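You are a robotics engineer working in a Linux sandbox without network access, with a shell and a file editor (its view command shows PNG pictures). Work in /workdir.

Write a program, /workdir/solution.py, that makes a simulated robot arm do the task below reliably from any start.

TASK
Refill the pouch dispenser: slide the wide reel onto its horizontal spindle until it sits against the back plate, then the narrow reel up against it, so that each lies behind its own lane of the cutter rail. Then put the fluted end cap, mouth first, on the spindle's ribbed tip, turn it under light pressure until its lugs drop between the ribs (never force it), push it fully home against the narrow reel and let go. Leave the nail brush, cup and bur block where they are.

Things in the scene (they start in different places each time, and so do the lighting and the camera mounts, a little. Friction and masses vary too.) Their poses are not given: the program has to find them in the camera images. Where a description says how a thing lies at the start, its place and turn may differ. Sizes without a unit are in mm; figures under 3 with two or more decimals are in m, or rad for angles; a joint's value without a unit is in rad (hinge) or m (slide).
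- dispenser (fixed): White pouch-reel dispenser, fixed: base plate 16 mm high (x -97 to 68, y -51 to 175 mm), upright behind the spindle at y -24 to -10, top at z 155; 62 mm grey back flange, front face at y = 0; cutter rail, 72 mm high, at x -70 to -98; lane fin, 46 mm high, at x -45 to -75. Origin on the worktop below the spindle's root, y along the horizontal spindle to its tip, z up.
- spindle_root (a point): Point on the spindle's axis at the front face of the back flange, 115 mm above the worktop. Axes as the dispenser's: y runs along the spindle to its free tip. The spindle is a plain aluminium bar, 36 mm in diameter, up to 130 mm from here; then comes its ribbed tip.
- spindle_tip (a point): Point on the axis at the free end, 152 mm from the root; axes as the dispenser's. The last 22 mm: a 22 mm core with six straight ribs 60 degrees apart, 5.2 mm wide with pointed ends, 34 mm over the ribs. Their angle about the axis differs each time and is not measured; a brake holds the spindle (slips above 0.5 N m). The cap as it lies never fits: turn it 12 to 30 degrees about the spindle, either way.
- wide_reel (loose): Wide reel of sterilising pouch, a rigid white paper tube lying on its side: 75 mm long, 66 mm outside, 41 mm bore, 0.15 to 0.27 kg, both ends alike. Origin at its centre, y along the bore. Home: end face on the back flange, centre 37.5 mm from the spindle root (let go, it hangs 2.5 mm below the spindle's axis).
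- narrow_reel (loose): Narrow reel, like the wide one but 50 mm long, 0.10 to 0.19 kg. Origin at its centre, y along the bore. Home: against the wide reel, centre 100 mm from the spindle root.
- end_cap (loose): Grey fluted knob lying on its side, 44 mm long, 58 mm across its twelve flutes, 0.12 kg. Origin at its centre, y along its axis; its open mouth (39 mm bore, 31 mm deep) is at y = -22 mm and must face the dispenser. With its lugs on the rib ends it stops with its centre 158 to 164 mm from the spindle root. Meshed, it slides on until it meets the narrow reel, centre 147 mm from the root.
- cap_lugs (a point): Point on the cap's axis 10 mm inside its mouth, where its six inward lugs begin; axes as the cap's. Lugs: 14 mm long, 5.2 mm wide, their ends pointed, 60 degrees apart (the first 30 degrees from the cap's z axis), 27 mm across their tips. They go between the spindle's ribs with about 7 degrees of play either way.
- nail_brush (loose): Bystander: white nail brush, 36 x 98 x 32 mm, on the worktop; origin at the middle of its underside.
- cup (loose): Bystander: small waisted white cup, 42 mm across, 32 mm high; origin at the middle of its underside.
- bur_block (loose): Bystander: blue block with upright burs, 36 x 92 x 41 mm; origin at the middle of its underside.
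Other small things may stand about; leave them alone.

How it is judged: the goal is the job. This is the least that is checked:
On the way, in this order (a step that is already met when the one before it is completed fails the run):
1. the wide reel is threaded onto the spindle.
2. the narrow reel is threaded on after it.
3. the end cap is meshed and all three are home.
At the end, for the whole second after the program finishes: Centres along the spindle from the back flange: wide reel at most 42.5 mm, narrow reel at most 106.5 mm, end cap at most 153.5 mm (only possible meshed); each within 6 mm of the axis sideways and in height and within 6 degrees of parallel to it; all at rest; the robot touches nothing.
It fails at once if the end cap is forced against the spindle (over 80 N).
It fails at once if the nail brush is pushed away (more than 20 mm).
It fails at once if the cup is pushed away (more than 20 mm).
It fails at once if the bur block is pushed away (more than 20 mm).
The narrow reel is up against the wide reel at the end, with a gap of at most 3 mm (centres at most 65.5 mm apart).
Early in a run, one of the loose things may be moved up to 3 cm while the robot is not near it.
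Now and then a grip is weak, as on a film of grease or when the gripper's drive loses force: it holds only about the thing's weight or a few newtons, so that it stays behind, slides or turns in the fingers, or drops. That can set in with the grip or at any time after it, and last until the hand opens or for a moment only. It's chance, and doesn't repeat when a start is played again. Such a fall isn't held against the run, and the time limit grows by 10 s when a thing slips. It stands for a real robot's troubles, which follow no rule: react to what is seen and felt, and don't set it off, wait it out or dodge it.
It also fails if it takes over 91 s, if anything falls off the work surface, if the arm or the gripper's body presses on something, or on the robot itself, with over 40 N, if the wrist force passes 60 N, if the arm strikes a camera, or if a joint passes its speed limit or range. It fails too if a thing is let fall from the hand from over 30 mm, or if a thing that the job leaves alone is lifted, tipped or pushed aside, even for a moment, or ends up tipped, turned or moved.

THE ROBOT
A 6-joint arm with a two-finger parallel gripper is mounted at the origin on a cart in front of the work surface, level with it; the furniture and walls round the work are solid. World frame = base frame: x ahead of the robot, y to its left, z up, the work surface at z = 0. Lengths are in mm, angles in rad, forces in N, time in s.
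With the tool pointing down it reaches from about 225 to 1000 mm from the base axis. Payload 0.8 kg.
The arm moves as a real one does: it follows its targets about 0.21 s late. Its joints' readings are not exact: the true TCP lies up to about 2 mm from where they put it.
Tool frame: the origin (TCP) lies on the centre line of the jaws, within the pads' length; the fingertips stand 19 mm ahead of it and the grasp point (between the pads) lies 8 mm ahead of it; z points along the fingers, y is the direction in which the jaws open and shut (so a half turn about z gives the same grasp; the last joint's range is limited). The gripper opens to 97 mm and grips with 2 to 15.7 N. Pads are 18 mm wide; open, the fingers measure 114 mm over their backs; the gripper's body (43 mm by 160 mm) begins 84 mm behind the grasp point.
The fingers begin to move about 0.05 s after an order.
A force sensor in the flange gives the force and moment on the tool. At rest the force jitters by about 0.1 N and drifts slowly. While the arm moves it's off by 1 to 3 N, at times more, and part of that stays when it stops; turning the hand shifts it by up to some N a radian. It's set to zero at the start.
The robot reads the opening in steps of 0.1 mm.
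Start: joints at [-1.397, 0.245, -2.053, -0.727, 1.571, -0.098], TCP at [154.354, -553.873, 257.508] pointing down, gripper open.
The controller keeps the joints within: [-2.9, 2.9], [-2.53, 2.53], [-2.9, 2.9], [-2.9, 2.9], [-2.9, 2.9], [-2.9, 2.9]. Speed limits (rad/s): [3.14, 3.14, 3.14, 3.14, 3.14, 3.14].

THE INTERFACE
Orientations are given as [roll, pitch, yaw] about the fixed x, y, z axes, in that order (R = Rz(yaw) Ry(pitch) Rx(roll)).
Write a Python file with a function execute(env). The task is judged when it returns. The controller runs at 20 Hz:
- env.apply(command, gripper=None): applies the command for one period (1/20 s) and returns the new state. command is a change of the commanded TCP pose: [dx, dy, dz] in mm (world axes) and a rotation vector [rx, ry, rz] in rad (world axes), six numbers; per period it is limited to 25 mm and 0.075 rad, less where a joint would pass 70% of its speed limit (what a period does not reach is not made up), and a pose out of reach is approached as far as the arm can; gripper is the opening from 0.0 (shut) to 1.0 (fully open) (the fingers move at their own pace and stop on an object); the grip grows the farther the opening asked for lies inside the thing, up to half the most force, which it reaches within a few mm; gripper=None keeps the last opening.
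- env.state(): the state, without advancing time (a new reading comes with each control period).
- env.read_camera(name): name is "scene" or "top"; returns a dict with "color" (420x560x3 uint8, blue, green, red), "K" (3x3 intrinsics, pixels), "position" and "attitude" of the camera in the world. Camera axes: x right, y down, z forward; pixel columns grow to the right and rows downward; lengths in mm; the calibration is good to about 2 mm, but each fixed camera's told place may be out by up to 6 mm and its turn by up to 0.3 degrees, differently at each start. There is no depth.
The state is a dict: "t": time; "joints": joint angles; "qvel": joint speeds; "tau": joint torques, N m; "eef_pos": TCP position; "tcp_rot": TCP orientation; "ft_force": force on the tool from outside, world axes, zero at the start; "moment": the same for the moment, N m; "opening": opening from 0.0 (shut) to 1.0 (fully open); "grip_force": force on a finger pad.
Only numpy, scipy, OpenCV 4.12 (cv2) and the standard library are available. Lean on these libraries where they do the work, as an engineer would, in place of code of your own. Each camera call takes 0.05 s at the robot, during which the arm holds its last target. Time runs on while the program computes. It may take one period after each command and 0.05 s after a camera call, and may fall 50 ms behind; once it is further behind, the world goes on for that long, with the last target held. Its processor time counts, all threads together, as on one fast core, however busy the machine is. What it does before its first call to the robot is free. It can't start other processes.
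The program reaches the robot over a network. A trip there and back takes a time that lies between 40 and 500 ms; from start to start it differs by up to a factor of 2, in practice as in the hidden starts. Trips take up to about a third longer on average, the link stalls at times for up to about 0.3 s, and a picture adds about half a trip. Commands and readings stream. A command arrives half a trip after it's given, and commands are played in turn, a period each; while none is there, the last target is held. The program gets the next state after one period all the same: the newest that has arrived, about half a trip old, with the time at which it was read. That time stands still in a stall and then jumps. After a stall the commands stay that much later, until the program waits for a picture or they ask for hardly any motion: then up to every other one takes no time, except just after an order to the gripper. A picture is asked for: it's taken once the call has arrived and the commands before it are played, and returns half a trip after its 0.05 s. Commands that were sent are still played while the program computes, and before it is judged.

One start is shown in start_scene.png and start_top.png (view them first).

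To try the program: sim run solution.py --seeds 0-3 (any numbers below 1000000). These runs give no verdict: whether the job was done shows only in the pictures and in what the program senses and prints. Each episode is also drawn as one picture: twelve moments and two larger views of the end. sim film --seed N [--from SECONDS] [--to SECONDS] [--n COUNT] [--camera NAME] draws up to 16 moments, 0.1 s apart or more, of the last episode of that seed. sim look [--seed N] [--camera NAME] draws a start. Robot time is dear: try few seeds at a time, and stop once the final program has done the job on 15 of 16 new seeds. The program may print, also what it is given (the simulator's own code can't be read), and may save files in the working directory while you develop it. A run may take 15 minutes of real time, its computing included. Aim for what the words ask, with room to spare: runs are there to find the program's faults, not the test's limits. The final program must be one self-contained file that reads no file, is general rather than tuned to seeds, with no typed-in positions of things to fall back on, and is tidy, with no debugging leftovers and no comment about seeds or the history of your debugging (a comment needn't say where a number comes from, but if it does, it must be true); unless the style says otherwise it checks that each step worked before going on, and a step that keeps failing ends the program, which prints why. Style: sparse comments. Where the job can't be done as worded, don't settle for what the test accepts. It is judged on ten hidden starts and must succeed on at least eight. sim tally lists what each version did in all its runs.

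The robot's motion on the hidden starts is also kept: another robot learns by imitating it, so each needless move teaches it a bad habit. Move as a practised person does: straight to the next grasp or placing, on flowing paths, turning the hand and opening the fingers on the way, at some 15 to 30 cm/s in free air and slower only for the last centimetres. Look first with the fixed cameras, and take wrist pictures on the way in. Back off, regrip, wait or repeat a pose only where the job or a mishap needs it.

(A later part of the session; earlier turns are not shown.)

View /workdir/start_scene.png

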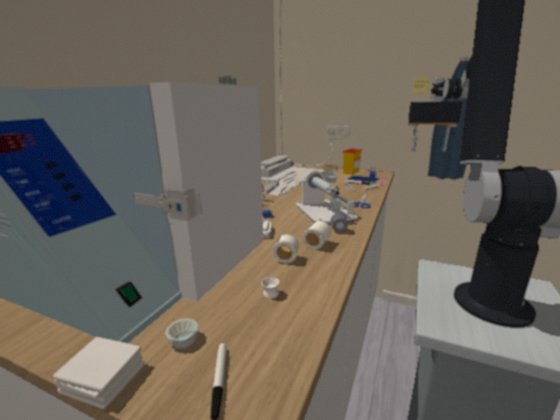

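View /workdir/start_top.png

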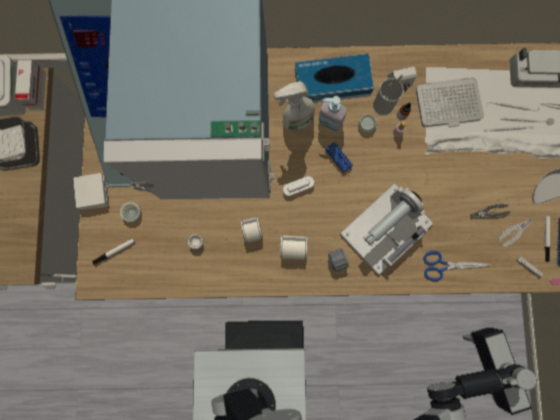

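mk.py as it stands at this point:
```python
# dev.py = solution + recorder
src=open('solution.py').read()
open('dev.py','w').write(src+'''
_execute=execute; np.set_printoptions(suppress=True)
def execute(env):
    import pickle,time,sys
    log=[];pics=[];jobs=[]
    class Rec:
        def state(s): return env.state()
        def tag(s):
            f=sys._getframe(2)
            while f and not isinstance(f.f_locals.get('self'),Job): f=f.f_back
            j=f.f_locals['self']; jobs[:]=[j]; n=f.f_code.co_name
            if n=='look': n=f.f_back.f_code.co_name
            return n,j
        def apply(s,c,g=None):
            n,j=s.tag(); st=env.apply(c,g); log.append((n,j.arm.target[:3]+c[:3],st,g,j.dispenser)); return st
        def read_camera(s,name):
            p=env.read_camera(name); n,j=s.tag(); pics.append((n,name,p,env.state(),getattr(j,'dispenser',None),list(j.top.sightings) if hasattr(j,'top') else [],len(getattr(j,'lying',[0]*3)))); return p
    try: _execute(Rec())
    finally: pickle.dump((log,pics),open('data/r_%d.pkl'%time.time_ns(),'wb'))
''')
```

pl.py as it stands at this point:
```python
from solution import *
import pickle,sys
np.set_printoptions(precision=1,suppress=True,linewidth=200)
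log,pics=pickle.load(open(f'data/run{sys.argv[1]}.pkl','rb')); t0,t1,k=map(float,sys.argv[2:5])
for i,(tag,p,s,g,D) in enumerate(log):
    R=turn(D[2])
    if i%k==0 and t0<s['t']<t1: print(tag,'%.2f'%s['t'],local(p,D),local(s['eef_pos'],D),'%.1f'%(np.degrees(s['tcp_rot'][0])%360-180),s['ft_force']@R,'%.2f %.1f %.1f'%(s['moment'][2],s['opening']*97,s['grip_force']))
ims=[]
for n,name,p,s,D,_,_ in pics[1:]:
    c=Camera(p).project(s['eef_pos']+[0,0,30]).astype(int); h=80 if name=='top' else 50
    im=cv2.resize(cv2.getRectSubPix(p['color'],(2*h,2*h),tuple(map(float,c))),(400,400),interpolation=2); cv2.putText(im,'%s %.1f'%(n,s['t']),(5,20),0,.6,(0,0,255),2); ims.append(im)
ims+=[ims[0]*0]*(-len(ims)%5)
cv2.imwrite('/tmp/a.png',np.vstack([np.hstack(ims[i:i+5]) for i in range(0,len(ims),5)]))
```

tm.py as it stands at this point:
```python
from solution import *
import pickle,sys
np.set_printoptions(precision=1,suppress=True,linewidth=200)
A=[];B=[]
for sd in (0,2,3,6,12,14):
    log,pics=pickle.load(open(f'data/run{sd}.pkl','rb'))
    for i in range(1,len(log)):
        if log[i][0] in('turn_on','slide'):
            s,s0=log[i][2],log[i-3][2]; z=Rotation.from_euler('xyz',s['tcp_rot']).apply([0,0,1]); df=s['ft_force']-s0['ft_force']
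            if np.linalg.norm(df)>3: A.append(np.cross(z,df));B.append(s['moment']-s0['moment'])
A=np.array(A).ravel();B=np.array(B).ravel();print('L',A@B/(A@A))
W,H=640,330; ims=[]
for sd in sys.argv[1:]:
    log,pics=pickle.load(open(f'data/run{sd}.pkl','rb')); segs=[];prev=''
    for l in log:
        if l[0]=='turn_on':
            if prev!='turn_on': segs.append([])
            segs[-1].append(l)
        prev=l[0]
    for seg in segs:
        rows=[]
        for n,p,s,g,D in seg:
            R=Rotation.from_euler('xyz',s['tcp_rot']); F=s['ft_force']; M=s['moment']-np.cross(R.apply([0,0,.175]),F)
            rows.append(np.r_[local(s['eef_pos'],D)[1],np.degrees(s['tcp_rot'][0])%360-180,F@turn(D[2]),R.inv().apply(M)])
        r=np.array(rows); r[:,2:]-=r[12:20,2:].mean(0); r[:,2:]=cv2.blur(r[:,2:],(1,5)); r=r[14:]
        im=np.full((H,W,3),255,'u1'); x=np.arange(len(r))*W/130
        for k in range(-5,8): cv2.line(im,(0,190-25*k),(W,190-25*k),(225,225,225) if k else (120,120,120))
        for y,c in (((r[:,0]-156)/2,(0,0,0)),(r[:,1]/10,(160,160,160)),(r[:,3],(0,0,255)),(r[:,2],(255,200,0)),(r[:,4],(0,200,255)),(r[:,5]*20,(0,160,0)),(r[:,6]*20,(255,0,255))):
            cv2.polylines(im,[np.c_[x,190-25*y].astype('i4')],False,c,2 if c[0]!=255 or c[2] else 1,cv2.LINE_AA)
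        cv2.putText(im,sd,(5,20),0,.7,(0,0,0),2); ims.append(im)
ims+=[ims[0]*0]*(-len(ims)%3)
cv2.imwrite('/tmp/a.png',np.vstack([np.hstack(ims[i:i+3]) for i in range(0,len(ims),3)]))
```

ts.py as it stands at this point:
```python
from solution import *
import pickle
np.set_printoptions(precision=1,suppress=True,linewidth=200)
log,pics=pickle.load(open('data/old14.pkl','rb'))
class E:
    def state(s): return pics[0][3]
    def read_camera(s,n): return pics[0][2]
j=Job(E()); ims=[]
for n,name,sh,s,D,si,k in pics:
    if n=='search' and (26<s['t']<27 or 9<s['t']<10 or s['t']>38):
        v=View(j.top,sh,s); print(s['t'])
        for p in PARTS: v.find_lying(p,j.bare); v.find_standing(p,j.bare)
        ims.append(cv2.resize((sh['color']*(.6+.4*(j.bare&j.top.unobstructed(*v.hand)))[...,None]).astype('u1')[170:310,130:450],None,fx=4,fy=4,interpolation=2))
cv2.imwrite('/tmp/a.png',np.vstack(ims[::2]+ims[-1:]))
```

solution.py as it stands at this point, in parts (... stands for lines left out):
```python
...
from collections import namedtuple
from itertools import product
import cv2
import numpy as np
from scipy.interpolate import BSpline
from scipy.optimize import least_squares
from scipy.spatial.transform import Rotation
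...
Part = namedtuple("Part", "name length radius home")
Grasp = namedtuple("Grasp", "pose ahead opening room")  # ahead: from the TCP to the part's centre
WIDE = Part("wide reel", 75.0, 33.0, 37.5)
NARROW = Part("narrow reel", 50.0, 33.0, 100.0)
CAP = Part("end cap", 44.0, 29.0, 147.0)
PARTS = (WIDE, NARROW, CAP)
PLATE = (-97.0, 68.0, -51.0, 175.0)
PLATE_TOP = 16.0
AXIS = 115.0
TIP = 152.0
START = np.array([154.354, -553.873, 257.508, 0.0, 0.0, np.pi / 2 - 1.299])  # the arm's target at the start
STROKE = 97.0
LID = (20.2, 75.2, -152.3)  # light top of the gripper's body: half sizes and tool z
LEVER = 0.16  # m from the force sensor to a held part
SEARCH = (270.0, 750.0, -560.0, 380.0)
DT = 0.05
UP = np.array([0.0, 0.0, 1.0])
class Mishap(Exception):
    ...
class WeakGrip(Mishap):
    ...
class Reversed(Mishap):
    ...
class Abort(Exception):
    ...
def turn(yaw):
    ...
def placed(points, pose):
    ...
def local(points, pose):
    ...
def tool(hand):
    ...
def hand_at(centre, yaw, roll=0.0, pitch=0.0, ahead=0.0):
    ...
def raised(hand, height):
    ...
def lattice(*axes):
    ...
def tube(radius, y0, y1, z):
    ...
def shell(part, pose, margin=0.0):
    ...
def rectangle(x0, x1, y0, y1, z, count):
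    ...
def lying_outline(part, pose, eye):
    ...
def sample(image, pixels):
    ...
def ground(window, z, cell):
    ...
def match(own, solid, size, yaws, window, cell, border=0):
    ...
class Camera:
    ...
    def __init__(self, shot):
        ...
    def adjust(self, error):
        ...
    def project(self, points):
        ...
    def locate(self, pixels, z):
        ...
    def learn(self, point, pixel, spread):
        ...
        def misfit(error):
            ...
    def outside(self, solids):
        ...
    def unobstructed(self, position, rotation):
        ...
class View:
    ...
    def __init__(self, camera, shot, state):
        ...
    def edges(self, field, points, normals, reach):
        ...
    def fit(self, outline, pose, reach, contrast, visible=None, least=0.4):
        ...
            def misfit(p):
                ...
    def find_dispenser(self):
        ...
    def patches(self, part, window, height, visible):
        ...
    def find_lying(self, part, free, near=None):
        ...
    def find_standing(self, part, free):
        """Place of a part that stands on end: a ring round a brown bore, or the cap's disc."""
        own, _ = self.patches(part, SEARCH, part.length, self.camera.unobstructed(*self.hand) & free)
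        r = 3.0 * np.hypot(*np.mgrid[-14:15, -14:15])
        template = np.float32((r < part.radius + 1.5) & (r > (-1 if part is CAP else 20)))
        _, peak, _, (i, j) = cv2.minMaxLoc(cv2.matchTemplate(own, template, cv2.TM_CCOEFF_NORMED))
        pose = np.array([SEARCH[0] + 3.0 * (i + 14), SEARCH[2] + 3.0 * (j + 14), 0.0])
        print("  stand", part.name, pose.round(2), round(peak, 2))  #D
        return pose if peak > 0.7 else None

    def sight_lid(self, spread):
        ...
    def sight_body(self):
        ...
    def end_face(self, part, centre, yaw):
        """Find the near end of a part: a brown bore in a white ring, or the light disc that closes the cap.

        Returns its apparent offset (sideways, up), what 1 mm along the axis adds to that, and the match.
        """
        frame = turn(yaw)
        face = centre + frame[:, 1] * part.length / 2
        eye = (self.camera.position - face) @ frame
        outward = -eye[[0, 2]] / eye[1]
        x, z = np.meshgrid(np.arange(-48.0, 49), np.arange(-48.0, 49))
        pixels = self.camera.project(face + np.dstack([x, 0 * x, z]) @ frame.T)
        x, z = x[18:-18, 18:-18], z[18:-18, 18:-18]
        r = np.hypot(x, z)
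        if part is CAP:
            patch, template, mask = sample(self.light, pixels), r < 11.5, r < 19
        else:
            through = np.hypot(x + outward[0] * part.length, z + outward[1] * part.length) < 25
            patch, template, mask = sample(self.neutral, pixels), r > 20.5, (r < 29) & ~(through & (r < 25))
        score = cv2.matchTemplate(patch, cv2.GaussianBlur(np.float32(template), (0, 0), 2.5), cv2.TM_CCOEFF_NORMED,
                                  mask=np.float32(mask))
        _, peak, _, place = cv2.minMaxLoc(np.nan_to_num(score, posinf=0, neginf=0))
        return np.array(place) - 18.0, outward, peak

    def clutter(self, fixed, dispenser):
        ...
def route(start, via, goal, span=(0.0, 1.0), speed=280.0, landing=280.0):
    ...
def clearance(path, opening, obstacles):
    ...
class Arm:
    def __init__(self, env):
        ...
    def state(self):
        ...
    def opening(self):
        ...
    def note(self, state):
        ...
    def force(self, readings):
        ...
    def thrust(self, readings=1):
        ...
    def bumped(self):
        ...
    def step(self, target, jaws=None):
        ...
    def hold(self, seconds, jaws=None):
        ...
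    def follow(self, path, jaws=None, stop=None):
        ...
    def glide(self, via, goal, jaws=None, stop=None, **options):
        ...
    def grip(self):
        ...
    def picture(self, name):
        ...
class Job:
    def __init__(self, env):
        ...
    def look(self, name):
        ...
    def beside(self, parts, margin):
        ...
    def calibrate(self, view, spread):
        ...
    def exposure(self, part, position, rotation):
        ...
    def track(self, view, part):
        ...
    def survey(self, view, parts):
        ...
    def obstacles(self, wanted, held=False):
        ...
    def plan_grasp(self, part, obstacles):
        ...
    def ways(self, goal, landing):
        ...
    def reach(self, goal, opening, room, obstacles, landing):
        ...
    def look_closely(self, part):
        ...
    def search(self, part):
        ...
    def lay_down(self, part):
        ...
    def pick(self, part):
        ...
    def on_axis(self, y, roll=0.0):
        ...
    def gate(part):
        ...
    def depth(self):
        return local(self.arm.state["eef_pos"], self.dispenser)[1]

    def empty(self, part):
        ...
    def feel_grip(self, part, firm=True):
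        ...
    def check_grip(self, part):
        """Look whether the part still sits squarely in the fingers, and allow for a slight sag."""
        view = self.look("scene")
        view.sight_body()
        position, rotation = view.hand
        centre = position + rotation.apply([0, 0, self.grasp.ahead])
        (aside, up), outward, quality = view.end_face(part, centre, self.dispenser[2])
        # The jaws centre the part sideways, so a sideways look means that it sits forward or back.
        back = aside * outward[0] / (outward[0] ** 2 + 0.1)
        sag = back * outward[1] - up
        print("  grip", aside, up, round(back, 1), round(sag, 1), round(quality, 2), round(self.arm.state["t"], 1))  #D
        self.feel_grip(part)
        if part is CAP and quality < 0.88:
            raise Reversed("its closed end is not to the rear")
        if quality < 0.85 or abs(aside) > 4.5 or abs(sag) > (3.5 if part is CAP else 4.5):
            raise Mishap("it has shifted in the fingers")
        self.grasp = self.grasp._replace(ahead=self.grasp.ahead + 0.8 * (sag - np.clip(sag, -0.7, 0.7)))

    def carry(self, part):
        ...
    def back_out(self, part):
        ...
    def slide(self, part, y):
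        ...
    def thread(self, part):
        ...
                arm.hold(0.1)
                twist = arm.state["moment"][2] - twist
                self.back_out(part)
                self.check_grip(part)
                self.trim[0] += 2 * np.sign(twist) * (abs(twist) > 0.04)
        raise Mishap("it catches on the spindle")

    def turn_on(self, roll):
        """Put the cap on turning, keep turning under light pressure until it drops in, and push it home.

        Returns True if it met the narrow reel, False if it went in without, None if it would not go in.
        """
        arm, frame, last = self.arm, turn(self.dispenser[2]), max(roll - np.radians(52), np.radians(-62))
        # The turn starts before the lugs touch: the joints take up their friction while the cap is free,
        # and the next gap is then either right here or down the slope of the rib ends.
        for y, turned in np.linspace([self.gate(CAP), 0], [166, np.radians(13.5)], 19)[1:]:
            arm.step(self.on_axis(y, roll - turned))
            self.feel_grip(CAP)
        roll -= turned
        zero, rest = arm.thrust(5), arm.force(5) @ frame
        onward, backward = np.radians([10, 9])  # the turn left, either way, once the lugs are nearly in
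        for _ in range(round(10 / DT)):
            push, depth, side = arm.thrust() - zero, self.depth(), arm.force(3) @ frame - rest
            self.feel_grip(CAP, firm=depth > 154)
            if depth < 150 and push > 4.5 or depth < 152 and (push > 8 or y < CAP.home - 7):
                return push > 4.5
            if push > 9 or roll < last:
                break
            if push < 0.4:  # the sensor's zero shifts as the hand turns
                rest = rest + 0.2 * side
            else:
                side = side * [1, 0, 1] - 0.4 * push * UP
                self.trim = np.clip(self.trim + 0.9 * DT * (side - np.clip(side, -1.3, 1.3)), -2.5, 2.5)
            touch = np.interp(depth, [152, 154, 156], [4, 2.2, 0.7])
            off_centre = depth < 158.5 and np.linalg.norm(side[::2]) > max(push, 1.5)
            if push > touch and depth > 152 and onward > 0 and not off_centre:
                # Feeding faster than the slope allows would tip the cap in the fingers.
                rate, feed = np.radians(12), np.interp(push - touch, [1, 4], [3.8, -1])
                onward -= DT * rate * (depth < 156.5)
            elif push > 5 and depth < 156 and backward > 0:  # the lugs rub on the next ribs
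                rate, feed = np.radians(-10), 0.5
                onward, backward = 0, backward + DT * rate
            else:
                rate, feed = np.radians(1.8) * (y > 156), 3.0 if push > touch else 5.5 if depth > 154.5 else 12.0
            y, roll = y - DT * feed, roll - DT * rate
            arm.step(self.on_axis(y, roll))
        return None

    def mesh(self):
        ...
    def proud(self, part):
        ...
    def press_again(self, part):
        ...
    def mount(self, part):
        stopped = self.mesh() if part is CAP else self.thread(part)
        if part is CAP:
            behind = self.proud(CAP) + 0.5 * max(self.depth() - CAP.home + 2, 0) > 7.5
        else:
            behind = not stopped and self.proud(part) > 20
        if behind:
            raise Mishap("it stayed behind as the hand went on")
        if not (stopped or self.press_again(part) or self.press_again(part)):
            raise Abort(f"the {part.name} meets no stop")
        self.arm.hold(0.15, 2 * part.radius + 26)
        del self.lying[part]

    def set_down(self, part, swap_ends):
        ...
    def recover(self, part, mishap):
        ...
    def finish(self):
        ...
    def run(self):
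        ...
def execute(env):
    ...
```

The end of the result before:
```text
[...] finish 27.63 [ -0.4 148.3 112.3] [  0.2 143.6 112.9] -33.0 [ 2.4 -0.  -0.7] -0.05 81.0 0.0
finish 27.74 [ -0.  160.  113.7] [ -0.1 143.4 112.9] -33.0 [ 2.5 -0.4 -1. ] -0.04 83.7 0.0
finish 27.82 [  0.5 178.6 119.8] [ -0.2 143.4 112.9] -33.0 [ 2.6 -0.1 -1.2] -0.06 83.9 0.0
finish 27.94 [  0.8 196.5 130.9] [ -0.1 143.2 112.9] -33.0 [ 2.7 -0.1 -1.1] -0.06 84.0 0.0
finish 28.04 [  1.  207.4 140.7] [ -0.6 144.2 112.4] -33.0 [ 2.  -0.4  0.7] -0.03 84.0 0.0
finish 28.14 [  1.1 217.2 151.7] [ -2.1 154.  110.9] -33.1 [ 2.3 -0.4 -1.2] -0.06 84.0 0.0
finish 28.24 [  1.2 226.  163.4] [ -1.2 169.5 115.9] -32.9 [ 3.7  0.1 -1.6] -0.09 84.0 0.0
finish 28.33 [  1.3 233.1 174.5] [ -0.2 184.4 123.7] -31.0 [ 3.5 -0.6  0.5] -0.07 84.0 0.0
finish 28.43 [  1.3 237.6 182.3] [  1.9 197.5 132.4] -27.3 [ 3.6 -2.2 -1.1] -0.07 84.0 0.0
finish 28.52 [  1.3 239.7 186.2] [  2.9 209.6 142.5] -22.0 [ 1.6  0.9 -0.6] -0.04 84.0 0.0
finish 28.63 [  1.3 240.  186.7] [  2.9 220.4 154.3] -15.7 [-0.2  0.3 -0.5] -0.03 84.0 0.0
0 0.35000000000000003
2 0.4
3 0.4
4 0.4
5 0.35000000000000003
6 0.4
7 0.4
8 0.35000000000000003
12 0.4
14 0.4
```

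```bash
cd /workdir && cat /tmp/h.py - <<'E' | python3 -
between("        template = np.float32((r < part.radius + 1.5)","        print(\"  stand\"",'''        shape = (r < part.radius + 1.5) & (r > (-1 if part is CAP else 20))
        score = cv2.filter2D(own, -1, shape / shape.sum() - ~shape / np.sum(~shape))
        _, peak, _, (i, j) = cv2.minMaxLoc(score)
        pose = np.array([SEARCH[0] + 3.0 * i, SEARCH[2] + 3.0 * j, 0.0])
''')
between("    def turn_on","    def mesh",'''    def screw(self, y, roll, seconds):
        """Feed and turn the cap evenly from where it is."""
        start, goal = self.arm.target, self.on_axis(y, roll)
        for target in np.linspace(start, goal, round(seconds / DT) + 1)[1:]:
            self.arm.step(target)
            self.feel_grip(CAP)
        return y, roll

    def turn_on(self, roll):
        """Put the cap on turning, keep turning under light pressure until it drops in, and push it home.

        Returns True if it met the narrow reel, False if it went in without, None if it would not go in.
        """
        arm, frame, last = self.arm, turn(self.dispenser[2]), max(roll - np.radians(56), np.radians(-64))
        # The turn starts before the lugs touch: the joints take up their friction while the cap is free.
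        y, roll = self.screw(165.5, roll - np.radians(13.5), 0.9)
        zero, rest, touched = arm.thrust(5), arm.force(5) @ frame, False
        onward, backward = np.radians([10, 9])  # the turn left, either way, once the lugs are nearly in
        for _ in range(round(10 / DT)):
            push, depth, side = arm.thrust() - zero, self.depth(), arm.force(3) @ frame - rest
            self.feel_grip(CAP, firm=depth > 154)
            if depth < 150 and push > 4.5 or depth < 152 and (push > 8 or y < CAP.home - 7):
                return push > 4.5
            if push > 9 or roll < last:
                break
            if push < 0.4:  # the sensor's zero shifts as the hand turns
                rest = rest + 0.2 * side
            elif depth < 155.5:
                side = side * [1, 0, 1] - 0.4 * push * UP
                self.trim = np.clip(self.trim + 0.7 * DT * (side - np.clip(side, -1.3, 1.3)), -2.0, 2.0)
            touch = np.interp(depth, [152, 154, 156], [4, 2.2, 0.7])
            if push > touch and depth > 159.5 and not touched:
                # This may be point on point, where turning under load would wedge the lugs, so ease the pressure.
                touched = True
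                y, roll = self.screw(depth + 1, roll, 0.15)
                y, roll = self.screw(depth + 0.5, roll - np.radians(6), 0.45)
                y, roll = self.screw(depth - 1.3, roll - np.radians(4), 0.35)
                continue
            if push > touch and depth > 152 and onward > 0:
                # Feeding faster than the slope allows would tip the cap in the fingers.
                rate, feed = np.radians(11), np.interp(push - touch, [0.8, 3.5], [3.5, -1])
                onward -= DT * rate * (depth < 156.5)
                y = max(y, depth - 1.5)
            elif push > 5 and depth < 156 and backward > 0:  # the lugs rub on the next ribs
                rate, feed = np.radians(-10), 0.5
                onward, backward = 0, backward + DT * rate
            else:
                rate, feed = np.radians(1.5) * (y > 156), 3.0 if push > touch else 4.5 if depth > 154.5 else 12.0
            y, roll = y - DT * feed, roll - DT * rate
            arm.step(self.on_axis(y, roll))
        return None

''')
E
python3 ts.py | grep stand
cat > mt.sh <<'E'
# mesh test: bash mt.sh SEED "roll:dx:dz ..."
python3 mk.py
cat >> dev.py <<P
TRIALS=[tuple(map(float,t.split(':'))) for t in "$2".split()]
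def mesh(self):
    while TRIALS:
        r,dx,dz=TRIALS.pop(0); self.trim[:]=dx,0,dz; r=np.radians(r)
        self.arm.glide([], self.on_axis(self.gate(CAP), r)); self.arm.hold(.2)
        t=self.arm.state['t']; res=self.turn_on(r)
        print('TRIAL',np.degrees(r).round(),dx,dz,res,'end roll',np.degrees(self.arm.target[3]).round(1),'trim',self.trim.round(1),'dur',round(self.arm.state['t']-t,1))
        self.proud(CAP)
        if not TRIALS or self.arm.state['t']>78: return res
        self.arm.glide([], self.on_axis(self.gate(CAP), self.arm.target[3]),speed=90.); self.trim[:]=0
        self.arm.glide([], self.on_axis(self.gate(CAP))); self.arm.hold(.3); self.check_grip(CAP)
Job.mesh=mesh
P
sim run dev.py --seeds $1 | grep -v "drawn\|1 run\|printed\|find\|lid"; mv data/r_* data/run$1.pkl
E
sed -i "s/if l\[0\]=='turn_on':/if l[0] in ('turn_on','screw'):/; s/if prev!='turn_on'/if prev not in ('turn_on','screw')/; s/W\/130/W\/160/" tm.py
bash mt.sh 14 "0:0:0 -4:0:0 -36:0:0 0:1:0 -25:0:0 -2:-1:0"; python3 tm.py 14
```

View /tmp/a.png

```text
  stand wide reel [ 372. -296.    0.] 0.65
  stand narrow reel [ 375. -299.    0.] 0.63
  stand end cap [492. 103.   0.] 0.85
  stand wide reel [ 372. -296.    0.] 0.65
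  stand narrow reel [ 375. -299.    0.] 0.63
  stand end cap [492. 103.   0.] 0.85
  stand wide reel [ 372. -296.    0.] 0.65
  stand narrow reel [ 375. -299.    0.] 0.63
  stand end cap [492. 103.   0.] 0.85
  stand wide reel [ 372. -296.    0.] 0.66
  stand narrow reel [ 375. -299.    0.] 0.64
  stand end cap [492. 103.   0.] 0.85
seed 14: ran (85.26 s, 0.34 s of it while the program computed)
  peaks (forces smoothed over 0.04 s; joint_speed as a share of its limit): {'wrist_N': 13.38, 'joint_speed': 0.42}
      grip 1.0 0.0 -1.3 0.5 0.98 6.7
      grip 0.0 -1.0 -0.0 1.0 0.98 16.3
      grip -1.0 -1.0 1.3 0.5 0.98 25.1
    TRIAL 0.0 0.0 0.0 False end roll -47.2 trim [0. 0. 0.] dur 7.8
      proud [0. 0.] 0.98 0.0 144.0
      grip -3.0 -2.0 4.0 0.6 0.98 36.0
    TRIAL -4.0 0.0 0.0 False end roll -43.3 trim [0. 0. 0.] dur 6.6
      proud [0. 0.] 0.98 0.0 142.9
      grip -4.0 -1.0 5.3 -0.9 0.98 45.8
    TRIAL -36.0 0.0 0.0 False end roll -52.7 trim [0. 0. 0.] dur 4.9
      proud [-1.  0.] 0.98 1.3 142.7
      grip -4.0 -2.0 5.3 0.1 0.98 54.6
    TRIAL 0.0 1.0 0.0 False end roll -44.0 trim [1. 0. 0.] dur 7.6
      proud [0. 0.] 0.98 0.0 142.2
      grip -4.0 -2.0 5.3 0.1 0.98 65.3
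    TRIAL -25.0 0.0 0.0 False end roll -41.7 trim [0. 0. 0.] dur 4.8
      proud [-2.  0.] 0.98 2.6 142.2
      grip -4.0 1.0 5.3 -2.9 0.98 73.9
    TRIAL -2.0 -1.0 0.0 True end roll -48.7 trim [0.1 0.  0. ] dur 6.8
      proud [-4. -1.] 0.98 6.0 144.3
      proud [-3. -1.] 0.98 4.7 143.9
      proud [-3. -2.] 0.98 5.5 239.8
    Done: both reels and the end cap are home.
L 0.16929068220113055
```

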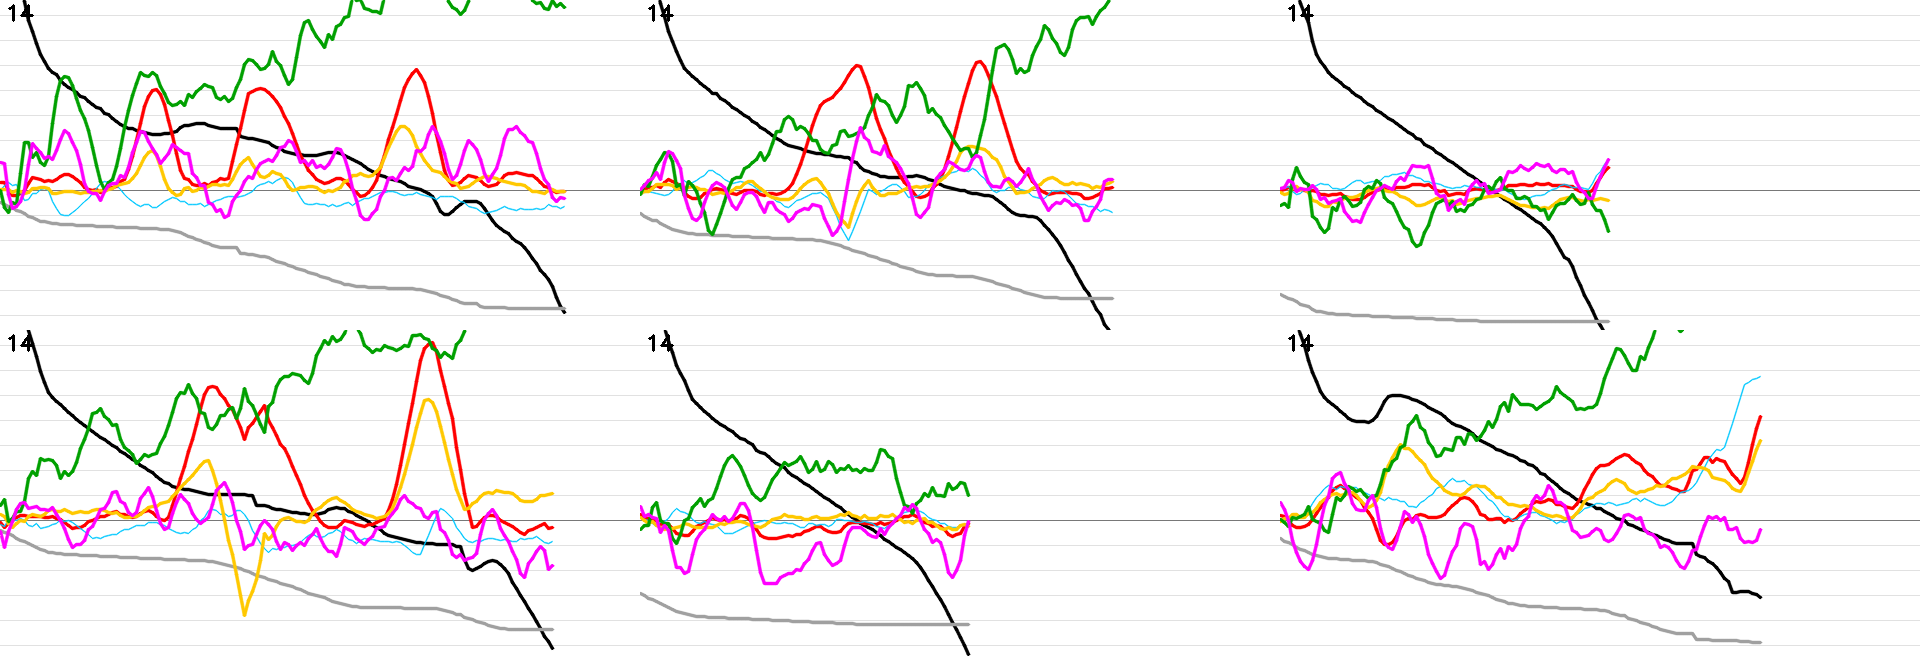

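```bash
cd /workdir && cat tq.py; python3 tq.py 14 5; python3 pl.py 14 78 90 2
```

```text
from solution import *
import pickle,sys
np.set_printoptions(precision=2,suppress=True,linewidth=220)
for sd in sys.argv[1:]:
    log,pics=pickle.load(open(f'data/run{sd}.pkl','rb'))
    seg=[l for l in log if l[0]=='turn_on'][:130]
    f=np.array([l[2]['ft_force']@turn(l[4][2])[:,1] for l in seg]); m=np.array([Rotation.from_euler('xyz',l[2]['tcp_rot']).inv().apply(l[2]['moment'])[1]/-.168 for l in seg])
    print(sd,'sd',np.std(np.diff(f[:22]))/1.4,np.std(np.diff(m[:22]))/1.4); print((f-f[10:18].mean())[:110].reshape(-1,5).mean(1) if len(f)>=110 else (f-f[10:18].mean())[:80].reshape(-1,5).mean(1)); print((m-m[10:18].mean())[:110].reshape(-1,5).mean(1) if len(f)>=110 else (m-m[10:18].mean())[:80].reshape(-1,5).mean(1))
    n,_,sh,s,D,si,k=[p for p in pics if p[1]=='top'][-1]; cam=Camera(sh); cam.sightings=si[:-1]; cam.learn(si[-1][:3],si[-1][3:5],si[-1][5]); v=View(cam,sh,s)
    y=np.arange(110,180,3.); a=np.linspace(-.5,.3,9)
    print('  top',sample(v.light,cam.project(placed(np.stack(np.broadcast_arrays(31*np.sin(a),y[:,None],113+31*np.cos(a)),-1),D))).mean(1))
14 sd 0.2631190459389987 0.04586575804296125
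[-0.46 -0.13  0.18 -0.38 -0.44 -0.2   0.    2.02  3.6   2.84  0.91 -0.11 -0.   -0.71  0.45  3.13  4.13  1.04 -0.14 -0.09 -0.07  0.21]
[ 0.04  0.   -0.01  0.04  0.07  0.27  0.74  2.62  3.95  2.96  1.14  0.1   0.03  0.08  1.06  3.58  4.35  1.01  0.06  0.05  0.02  0.03]
  top [1.77 1.76 1.72 1.54 1.39 1.21 0.95 0.86 0.85 0.87 0.88 0.87 0.88 0.88 0.88 0.88 0.85 0.84 0.95 1.14 1.28 1.33 1.35 1.35]
5 sd 0.25012529432447994 0.12970121077108193
[-0.14 -0.23 -0.05  0.19  0.18 -0.05  0.52  1.93  3.03  2.76  2.15  0.92  0.46 -0.    0.15  0.63]
[-0.05  0.04 -0.12  0.16  0.07  0.03  0.75  2.14  2.74  2.73  2.29  1.44  0.6   0.21  0.58  0.73]
  top [1.38 1.38 1.37 1.3  1.17 1.02 0.83 0.77 0.79 0.82 0.81 0.8  0.81 0.81 0.81 0.79 0.77 0.79 0.79 0.68 0.52 0.46 0.67 0.94]
turn_on 78.05 [ -3.8 159.1 111. ] [ -3.8 160.8 110.8] -34.2 [ 0.1  0.2 -0.7] -0.02 58.1 7.8
turn_on 78.14 [ -3.8 158.7 111. ] [ -3.8 160.4 110.8] -34.5 [ 0.3  0.7 -0.7] -0.02 58.1 7.8
turn_on 78.21 [ -3.8 158.2 111. ] [ -3.8 160.2 110.8] -34.6 [ 0.4  0.6 -1.1] -0.04 58.1 7.8
turn_on 78.32 [ -3.9 157.8 111. ] [ -3.8 159.6 110.9] -34.8 [ 0.1  1.1 -1.4] -0.04 58.1 7.9
turn_on 78.43 [ -3.9 157.3 111. ] [ -3.9 159.1 110.9] -35.0 [-0.1  0.6 -1. ] -0.02 58.1 7.9
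turn_on 78.54 [ -3.9 156.9 111. ] [ -3.9 158.6 111. ] -35.2 [-0.1  0.8 -1.1] -0.03 58.1 7.9
turn_on 78.64 [ -3.9 156.4 111. ] [ -3.9 158.1 111. ] -35.4 [ 0.1  0.4 -1.4] -0.01 58.1 7.8
turn_on 78.75 [ -3.9 156.  111. ] [ -3.9 157.6 111. ] -35.5 [ 0.4  0.7 -1.1] -0.09 58.1 7.8
turn_on 78.84 [ -4.  155.8 111.1] [ -3.9 157.4 110.9] -35.7 [ 0.4  1.1 -0.6] -0.13 58.1 7.8
turn_on 78.94 [ -4.  155.6 111.1] [ -3.8 157.1 110.8] -35.8 [0.5 2.2 0. ] -0.24 58.1 7.8
turn_on 79.03 [ -4.1 155.4 111.2] [ -3.9 156.9 110.8] -36.0 [ 0.6  2.2 -0.5] -0.25 58.1 7.8
turn_on 79.14 [ -4.2 155.3 111.3] [ -4.  156.5 110.8] -36.8 [0.6 2.2 0.1] -0.26 58.1 7.8
turn_on 79.24 [ -4.3 155.1 111.3] [ -4.1 156.2 110.9] -37.7 [0.9 2.5 0.5] -0.31 58.1 7.8
turn_on 79.31 [ -4.3 155.  111.4] [ -4.1 156.  110.9] -38.4 [0.6 2.9 0.3] -0.28 58.1 7.8
turn_on 79.44 [ -4.4 154.8 111.4] [ -4.1 155.5 111.1] -39.8 [ 0.5  2.5 -0.1] -0.28 58.1 7.8
turn_on 79.54 [ -4.5 154.6 111.5] [ -4.1 155.2 111.2] -40.9 [ 1.1  2.  -0.2] -0.25 58.1 7.8
turn_on 79.63 [ -4.5 154.3 111.6] [ -4.2 155.  111.3] -41.9 [0.3 2.3 0.3] -0.22 58.1 7.8
turn_on 79.72 [ -4.6 154.  111.6] [ -4.3 154.8 111.5] -42.9 [ 0.6  1.4 -0.3] -0.22 58.1 7.8
turn_on 79.85 [ -4.7 153.6 111.7] [ -4.4 154.5 111.6] -44.2 [0.3 1.4 0.5] -0.18 58.1 7.8
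turn_on 79.93 [ -4.7 152.4 111.7] [ -4.4 154.2 111.7] -45.2 [0.9 1.3 0.2] -0.20 58.1 7.8
turn_on 79.97 [ -4.7 151.2 111.7] [ -4.4 154.1 111.7] -45.5 [1.1 1.2 0.5] -0.20 58.1 7.8
turn_on 79.97 [ -4.7 150.  111.7] [ -4.4 154.1 111.7] -45.5 [1.1 1.2 0.5] -0.20 58.1 7.8
turn_on 80.24 [ -4.7 148.8 111.7] [ -4.3 153.2 111.5] -47.8 [1.4 3.  1. ] -0.36 58.1 7.8
turn_on 80.33 [ -4.7 151.4 111.8] [ -4.3 153.  111.5] -47.9 [1.9 1.4 0.2] -0.20 58.1 7.8
turn_on 80.42 [ -4.7 150.2 111.8] [ -4.2 152.6 111.5] -48.0 [2.6 2.4 0.3] -0.27 58.1 7.8
turn_on 80.54 [ -4.6 149.  111.8] [ -4.1 151.8 111.5] -48.1 [2.8 2.6 0.2] -0.30 58.1 7.8
turn_on 80.61 [ -4.5 147.8 111.8] [ -4.  151.1 111.6] -48.1 [2.7 2.2 0.1] -0.25 58.1 7.8
turn_on 80.74 [ -4.4 146.6 111.8] [ -4.  150.2 111.7] -48.3 [5.2 1.6 0. ] -0.20 58.1 7.8
turn_on 80.83 [ -4.2 145.4 111.8] [ -4.1 150.3 111.8] -48.6 [ 5.4  1.2 -0.3] -0.16 58.1 7.8
turn_on 80.94 [ -3.9 144.2 111.8] [ -4.  150.2 111.8] -48.9 [5.7 3.5 1.6] -0.42 58.1 7.8
turn_on 81.05 [ -3.6 143.6 111.8] [ -4.  149.8 111.6] -49.1 [5.8 4.8 1.5] -0.57 58.1 7.8
mount 81.85 [ -3.6 143.6 111.8] [ -3.  143.7 111.8] -48.9 [-0.7  0.3 -0.7] -0.02 58.1 7.9
finish 81.93 [ -3.6 143.6 111.8] [ -3.2 143.7 111.7] -48.8 [ 0.2  0.6 -0.1] -0.04 58.4 0.4
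finish 82.06 [ -3.6 144.7 111.7] [ -3.6 143.5 111.8] -48.8 [-0.7 -0.2  0.3] -0.01 71.9 0.0
finish 82.14 [ -3.  153.1 112. ] [ -3.7 143.4 111.8] -48.8 [-0.9 -0.3  0.5] 0.01 81.4 0.0
finish 82.24 [ -2.1 169.7 115.4] [ -3.8 143.4 111.8] -48.8 [-0.9 -0.2  0.4] -0.01 83.7 0.0
finish 82.32 [ -1.  191.7 126.2] [ -3.6 143.3 111.8] -48.7 [-1.4 -0.2  0.4] 0.01 83.9 0.0
finish 82.44 [ -0.7 200.1 132.6] [ -4.9 149.6 110.5] -48.8 [-1.  -1.2  0.4] 0.03 84.0 0.0
finish 82.55 [ -0.4 207.7 139.6] [ -4.6 165.6 113.6] -48.7 [-0.4 -0.6  0.3] 0.00 84.0 0.0
finish 82.65 [ -0.3 214.7 147.2] [ -3.1 181.2 120.5] -47.0 [-1.  -0.3 -0.9] -0.04 84.0 0.0
finish 82.75 [ -0.1 221.2 155.2] [  0.1 193.4 127.8] -42.9 [-0.2 -0.2 -0.7] -0.03 84.0 0.0
finish 82.86 [ -0.  227.2 163.6] [  1.  203.8 135.5] -36.9 [-0.3 -0.7 -0.1] 0.00 84.0 0.0
finish 82.94 [  0.  232.7 172.2] [  1.1 210.5 141.6] -31.8 [-0.9 -1.5  0.4] -0.00 84.0 0.0
finish 83.05 [  0.1 236.8 179.3] [  1.2 218.  149.9] -25.1 [-1.2 -2.  -0.4] 0.00 84.0 0.0
finish 83.14 [  0.1 239.2 183.6] [  1.3 223.6 157.1] -19.3 [ 0.  -0.7 -0.2] -0.01 84.0 0.0
finish 83.25 [  0.1 240.  185.1] [  1.3 229.6 166. ] -12.7 [-1.2 -0.5 -1.3] -0.02 84.0 0.0
finish 83.35 [  0.1 240.  185.1] [  1.2 233.9 173.6] -7.5 [-0.7 -0.8 -0.3] -0.02 84.0 0.0
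```

```bash
cd /workdir && cat /tmp/h.py - <<'E' | python3 -
rep("return pose if peak > 0.7 else None","return pose if peak > (0.75 if part is CAP else 0.52) else None")
rep('''        self.grasp = self.grasp._replace(ahead=self.grasp.ahead + 0.8 * (sag - np.clip(sag, -0.7, 0.7)))
''','''        self.grasp = self.grasp._replace(ahead=self.grasp.ahead + 0.8 * (sag - np.clip(sag, -0.7, 0.7)))
        self.trim[1] = -0.8 * back
''')
rep('''        return local(self.arm.state["eef_pos"], self.dispenser)[1]
''','''        """How far the held part's centre is from the spindle's root."""
        return local(self.arm.state["eef_pos"], self.dispenser)[1] - self.trim[1]
''')
rep("and allow for a slight sag.","and allow for a slight shift.")
rep('''        zero, rest, touched = arm.thrust(5), arm.force(5) @ frame, False
''','''        zero, rest, touched, resisted = arm.thrust(5), arm.force(5) @ frame, False, 0
''')
rep('''            if depth < 150 and push > 4.5 or depth < 152 and (push > 8 or y < CAP.home - 7):
                return push > 4.5
            if push > 9 or roll < last:
''','''            resisted = resisted + 1 if push > 4.5 else 0
            if depth < 150 and resisted > 5 or depth < 152.5 and push > 9 or depth < CAP.home - 5:
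                return push > 4.5
            if push > 9 or roll < last:
''')
rep('''                self.trim = np.clip(self.trim + 0.7 * DT * (side - np.clip(side, -1.3, 1.3)), -2.0, 2.0)
''','''                self.trim[::2] = np.clip(self.trim[::2] + 0.7 * DT * (side - np.clip(side, -1.3, 1.3)), -2, 2)
''')
rep('''                side = side * [1, 0, 1] - 0.4 * push * UP
''','''                side = side[::2] - [0, 0.4 * push]
''')
rep("depth > 159.5 and not touched","depth > 158.5 and not touched")
rep("elif push > 5 and depth < 156 and backward > 0:","elif push > 5 and 150 < depth < 156 and backward > 0:")
rep('''            y, roll = y - DT * feed, roll - DT * rate
''','''            y, roll = max(y - DT * feed, CAP.home - 7), roll - DT * rate
''')
between("        if part is CAP:\n            behind","        self.arm.hold(0.15, 2",'''        short = self.proud(part) if part is CAP or not stopped else 0.0
        if short > (7 if part is CAP else 20):
            raise Mishap("it stayed behind as the hand went on")
        if (short > 4 or not stopped) and not (self.press_again(part) or self.press_again(part)):
            raise Abort(f"the {part.name} meets no stop")
''')
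E
cat > ts2.py <<'E'
from solution import *
import pickle
log,pics=pickle.load(open('data/old14.pkl','rb'))
print(Camera(pics[0][2]).locate(np.array([[360.,278.5]]),50))
for sd in (0,2,3,4,5,6,7,8,12,14):
    log,pics=pickle.load(open(f'data/run{sd}.pkl','rb'))
    class E:
        def state(s): return pics[0][3]
        def read_camera(s,n): return pics[0][2]
    j=Job(E()); v=View(j.top,pics[0][2],pics[0][3])
    v.find_standing(NARROW,j.bare); v.find_standing(CAP,j.bare&j.beside(PARTS,5))
E
python3 ts2.py | grep -v find; sed -n '/def mount/,/def set_down/p' solution.py
```

```text
[[ 372.54643386 -301.06636142   50.        ]]
  stand narrow reel [450. -20.   0.] 0.49
  stand end cap [555. 340.   0.] 0.32
  stand narrow reel [ 426. -191.    0.] 0.52
  stand end cap [558. 340.   0.] 0.32
  stand narrow reel [483. -62.   0.] 0.52
  stand end cap [552. 334.   0.] 0.33
  stand narrow reel [ 459. -155.    0.] 0.5
  stand end cap [549. 340.   0.] 0.35
  stand narrow reel [411. 100.   0.] 0.48
  stand end cap [552. 337.   0.] 0.34
  stand narrow reel [ 393. -155.    0.] 0.51
  stand end cap [549. 340.   0.] 0.35
  stand narrow reel [417. -83.   0.] 0.52
  stand end cap [552. 340.   0.] 0.34
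  stand narrow reel [ 384. -227.    0.] 0.48
  stand end cap [549. 337.   0.] 0.34
  stand narrow reel [ 423. -182.    0.] 0.51
  stand end cap [552. 343.   0.] 0.31
  stand narrow reel [ 393. -218.    0.] 0.5
  stand end cap [549. 346.   0.] 0.31
    def mount(self, part):
        stopped = self.mesh() if part is CAP else self.thread(part)
        short = self.proud(part) if part is CAP or not stopped else 0.0
        if short > (7 if part is CAP else 20):
            raise Mishap("it stayed behind as the hand went on")
        if (short > 4 or not stopped) and not (self.press_again(part) or self.press_again(part)):
            raise Abort(f"the {part.name} meets no stop")
        self.arm.hold(0.15, 2 * part.radius + 26)
        del self.lying[part]

    def set_down(self, part, swap_ends):
```

```bash
cd /workdir && cat /tmp/h.py - <<'E' | python3 -
rep('''        score = cv2.filter2D(own, -1, shape / shape.sum() - ~shape / np.sum(~shape))
        _, peak, _, (i, j) = cv2.minMaxLoc(score)
''','''        void = ~shape * np.where(r < part.radius, 4, 1)
        _, peak, _, (i, j) = cv2.minMaxLoc(cv2.filter2D(own, -1, shape / shape.sum() - void / void.sum()))
''')
rep("(0.75 if part is CAP else 0.52)","0.55")
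E
python3 ts2.py | grep reel | grep stand;python3 ts.py | grep stand | head -3; bash mt.sh 5 "0:0:0 -26:0:0 -26:1:0 10:0:1 -26:0:-1 10:-1:0"; python3 tm.py 5
```

View /tmp/a.png

```text
  stand narrow reel [450. -20.   0.] 0.28
  stand narrow reel [441. -53.   0.] 0.25
  stand narrow reel [ 471. -170.    0.] 0.27
  stand narrow reel [444.  -8.   0.] 0.28
  stand narrow reel [420. -29.   0.] 0.25
  stand narrow reel [ 498. -110.    0.] 0.26
  stand narrow reel [ 399. -236.    0.] 0.27
  stand narrow reel [453.  25.   0.] 0.26
  stand narrow reel [486.  79.   0.] 0.25
  stand narrow reel [ 405. -110.    0.] 0.26
  stand wide reel [ 372. -296.    0.] 0.71
  stand narrow reel [ 375. -299.    0.] 0.7
  stand end cap [492. 103.   0.] 0.85
seed 5: ran (98.75 s, 0.28 s of it while the program computed)
  peaks (forces smoothed over 0.04 s; joint_speed as a share of its limit): {'wrist_N': 12.85, 'joint_speed': 0.48}
      grip 0.0 0.0 -0.0 0.0 0.98 6.8
      grip -1.0 0.0 1.6 -0.5 0.97 15.8
      grip -1.0 1.0 1.6 -1.5 0.99 22.2
    TRIAL 0.0 0.0 0.0 None end roll -56.3 trim [0. 0. 0.] dur 5.6
      proud [-6. -6.] 0.97 18.6 162.4
      grip -1.0 -2.0 1.6 1.5 0.99 30.9
    TRIAL -26.0 0.0 0.0 None end roll -64.3 trim [0. 0. 0.] dur 4.1
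      proud [-10.  -4.] 0.96 21.6 162.3
      grip -2.0 -1.0 3.2 -0.1 0.99 38.6
    TRIAL -26.0 1.0 0.0 None end roll -64.5 trim [1. 0. 0.] dur 4.2
      proud [-8. -5.] 0.95 20.1 163.5
      grip -2.0 -1.0 3.2 -0.1 0.99 46.5
    TRIAL 10.0 0.0 1.0 None end roll -46.0 trim [0. 0. 1.] dur 5.5
      proud [-5. -3.] 0.97 12.3 158.5
      grip -3.0 -3.0 4.7 1.4 0.98 55.2
    TRIAL -26.0 0.0 -1.0 None end roll -64.4 trim [ 0.  0. -1.] dur 4.1
      proud [-12.  -7.] 0.98 29.3 162.5
      grip -2.0 -3.0 3.2 1.9 0.98 63.0
    TRIAL 10.0 -1.0 0.0 None end roll -46.1 trim [-1.  0.  0.] dur 5.9
      proud [-10.  -5.] 0.96 23.1 161.9
      proud [-10.  -6.] 0.98 24.7 162.0
    Trying the end cap again: it stayed behind as the hand went on.
      grip -2.0 2.0 3.2 -3.1 0.99 78.2
      proud [-14. -11.] 0.98 38.7 186.9
    Trying the end cap again: it stayed behind as the hand went on.
    Trying the end cap again: the grip is weak.
      grip -2.0 2.0 3.2 -3.1 0.98 87.9
      proud [-14. -10.] 0.98 37.1 187.2
    Trying the end cap again: it stayed behind as the hand went on.
      grip -1.0 2.0 1.6 -2.5 0.99 95.0
      proud [-14. -11.] 0.98 38.7 185.7
    Trying the end cap again: it stayed behind as the hand went on.
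    Stopped: the end cap would not go on in five tries.
L 0.16929068220113055
```

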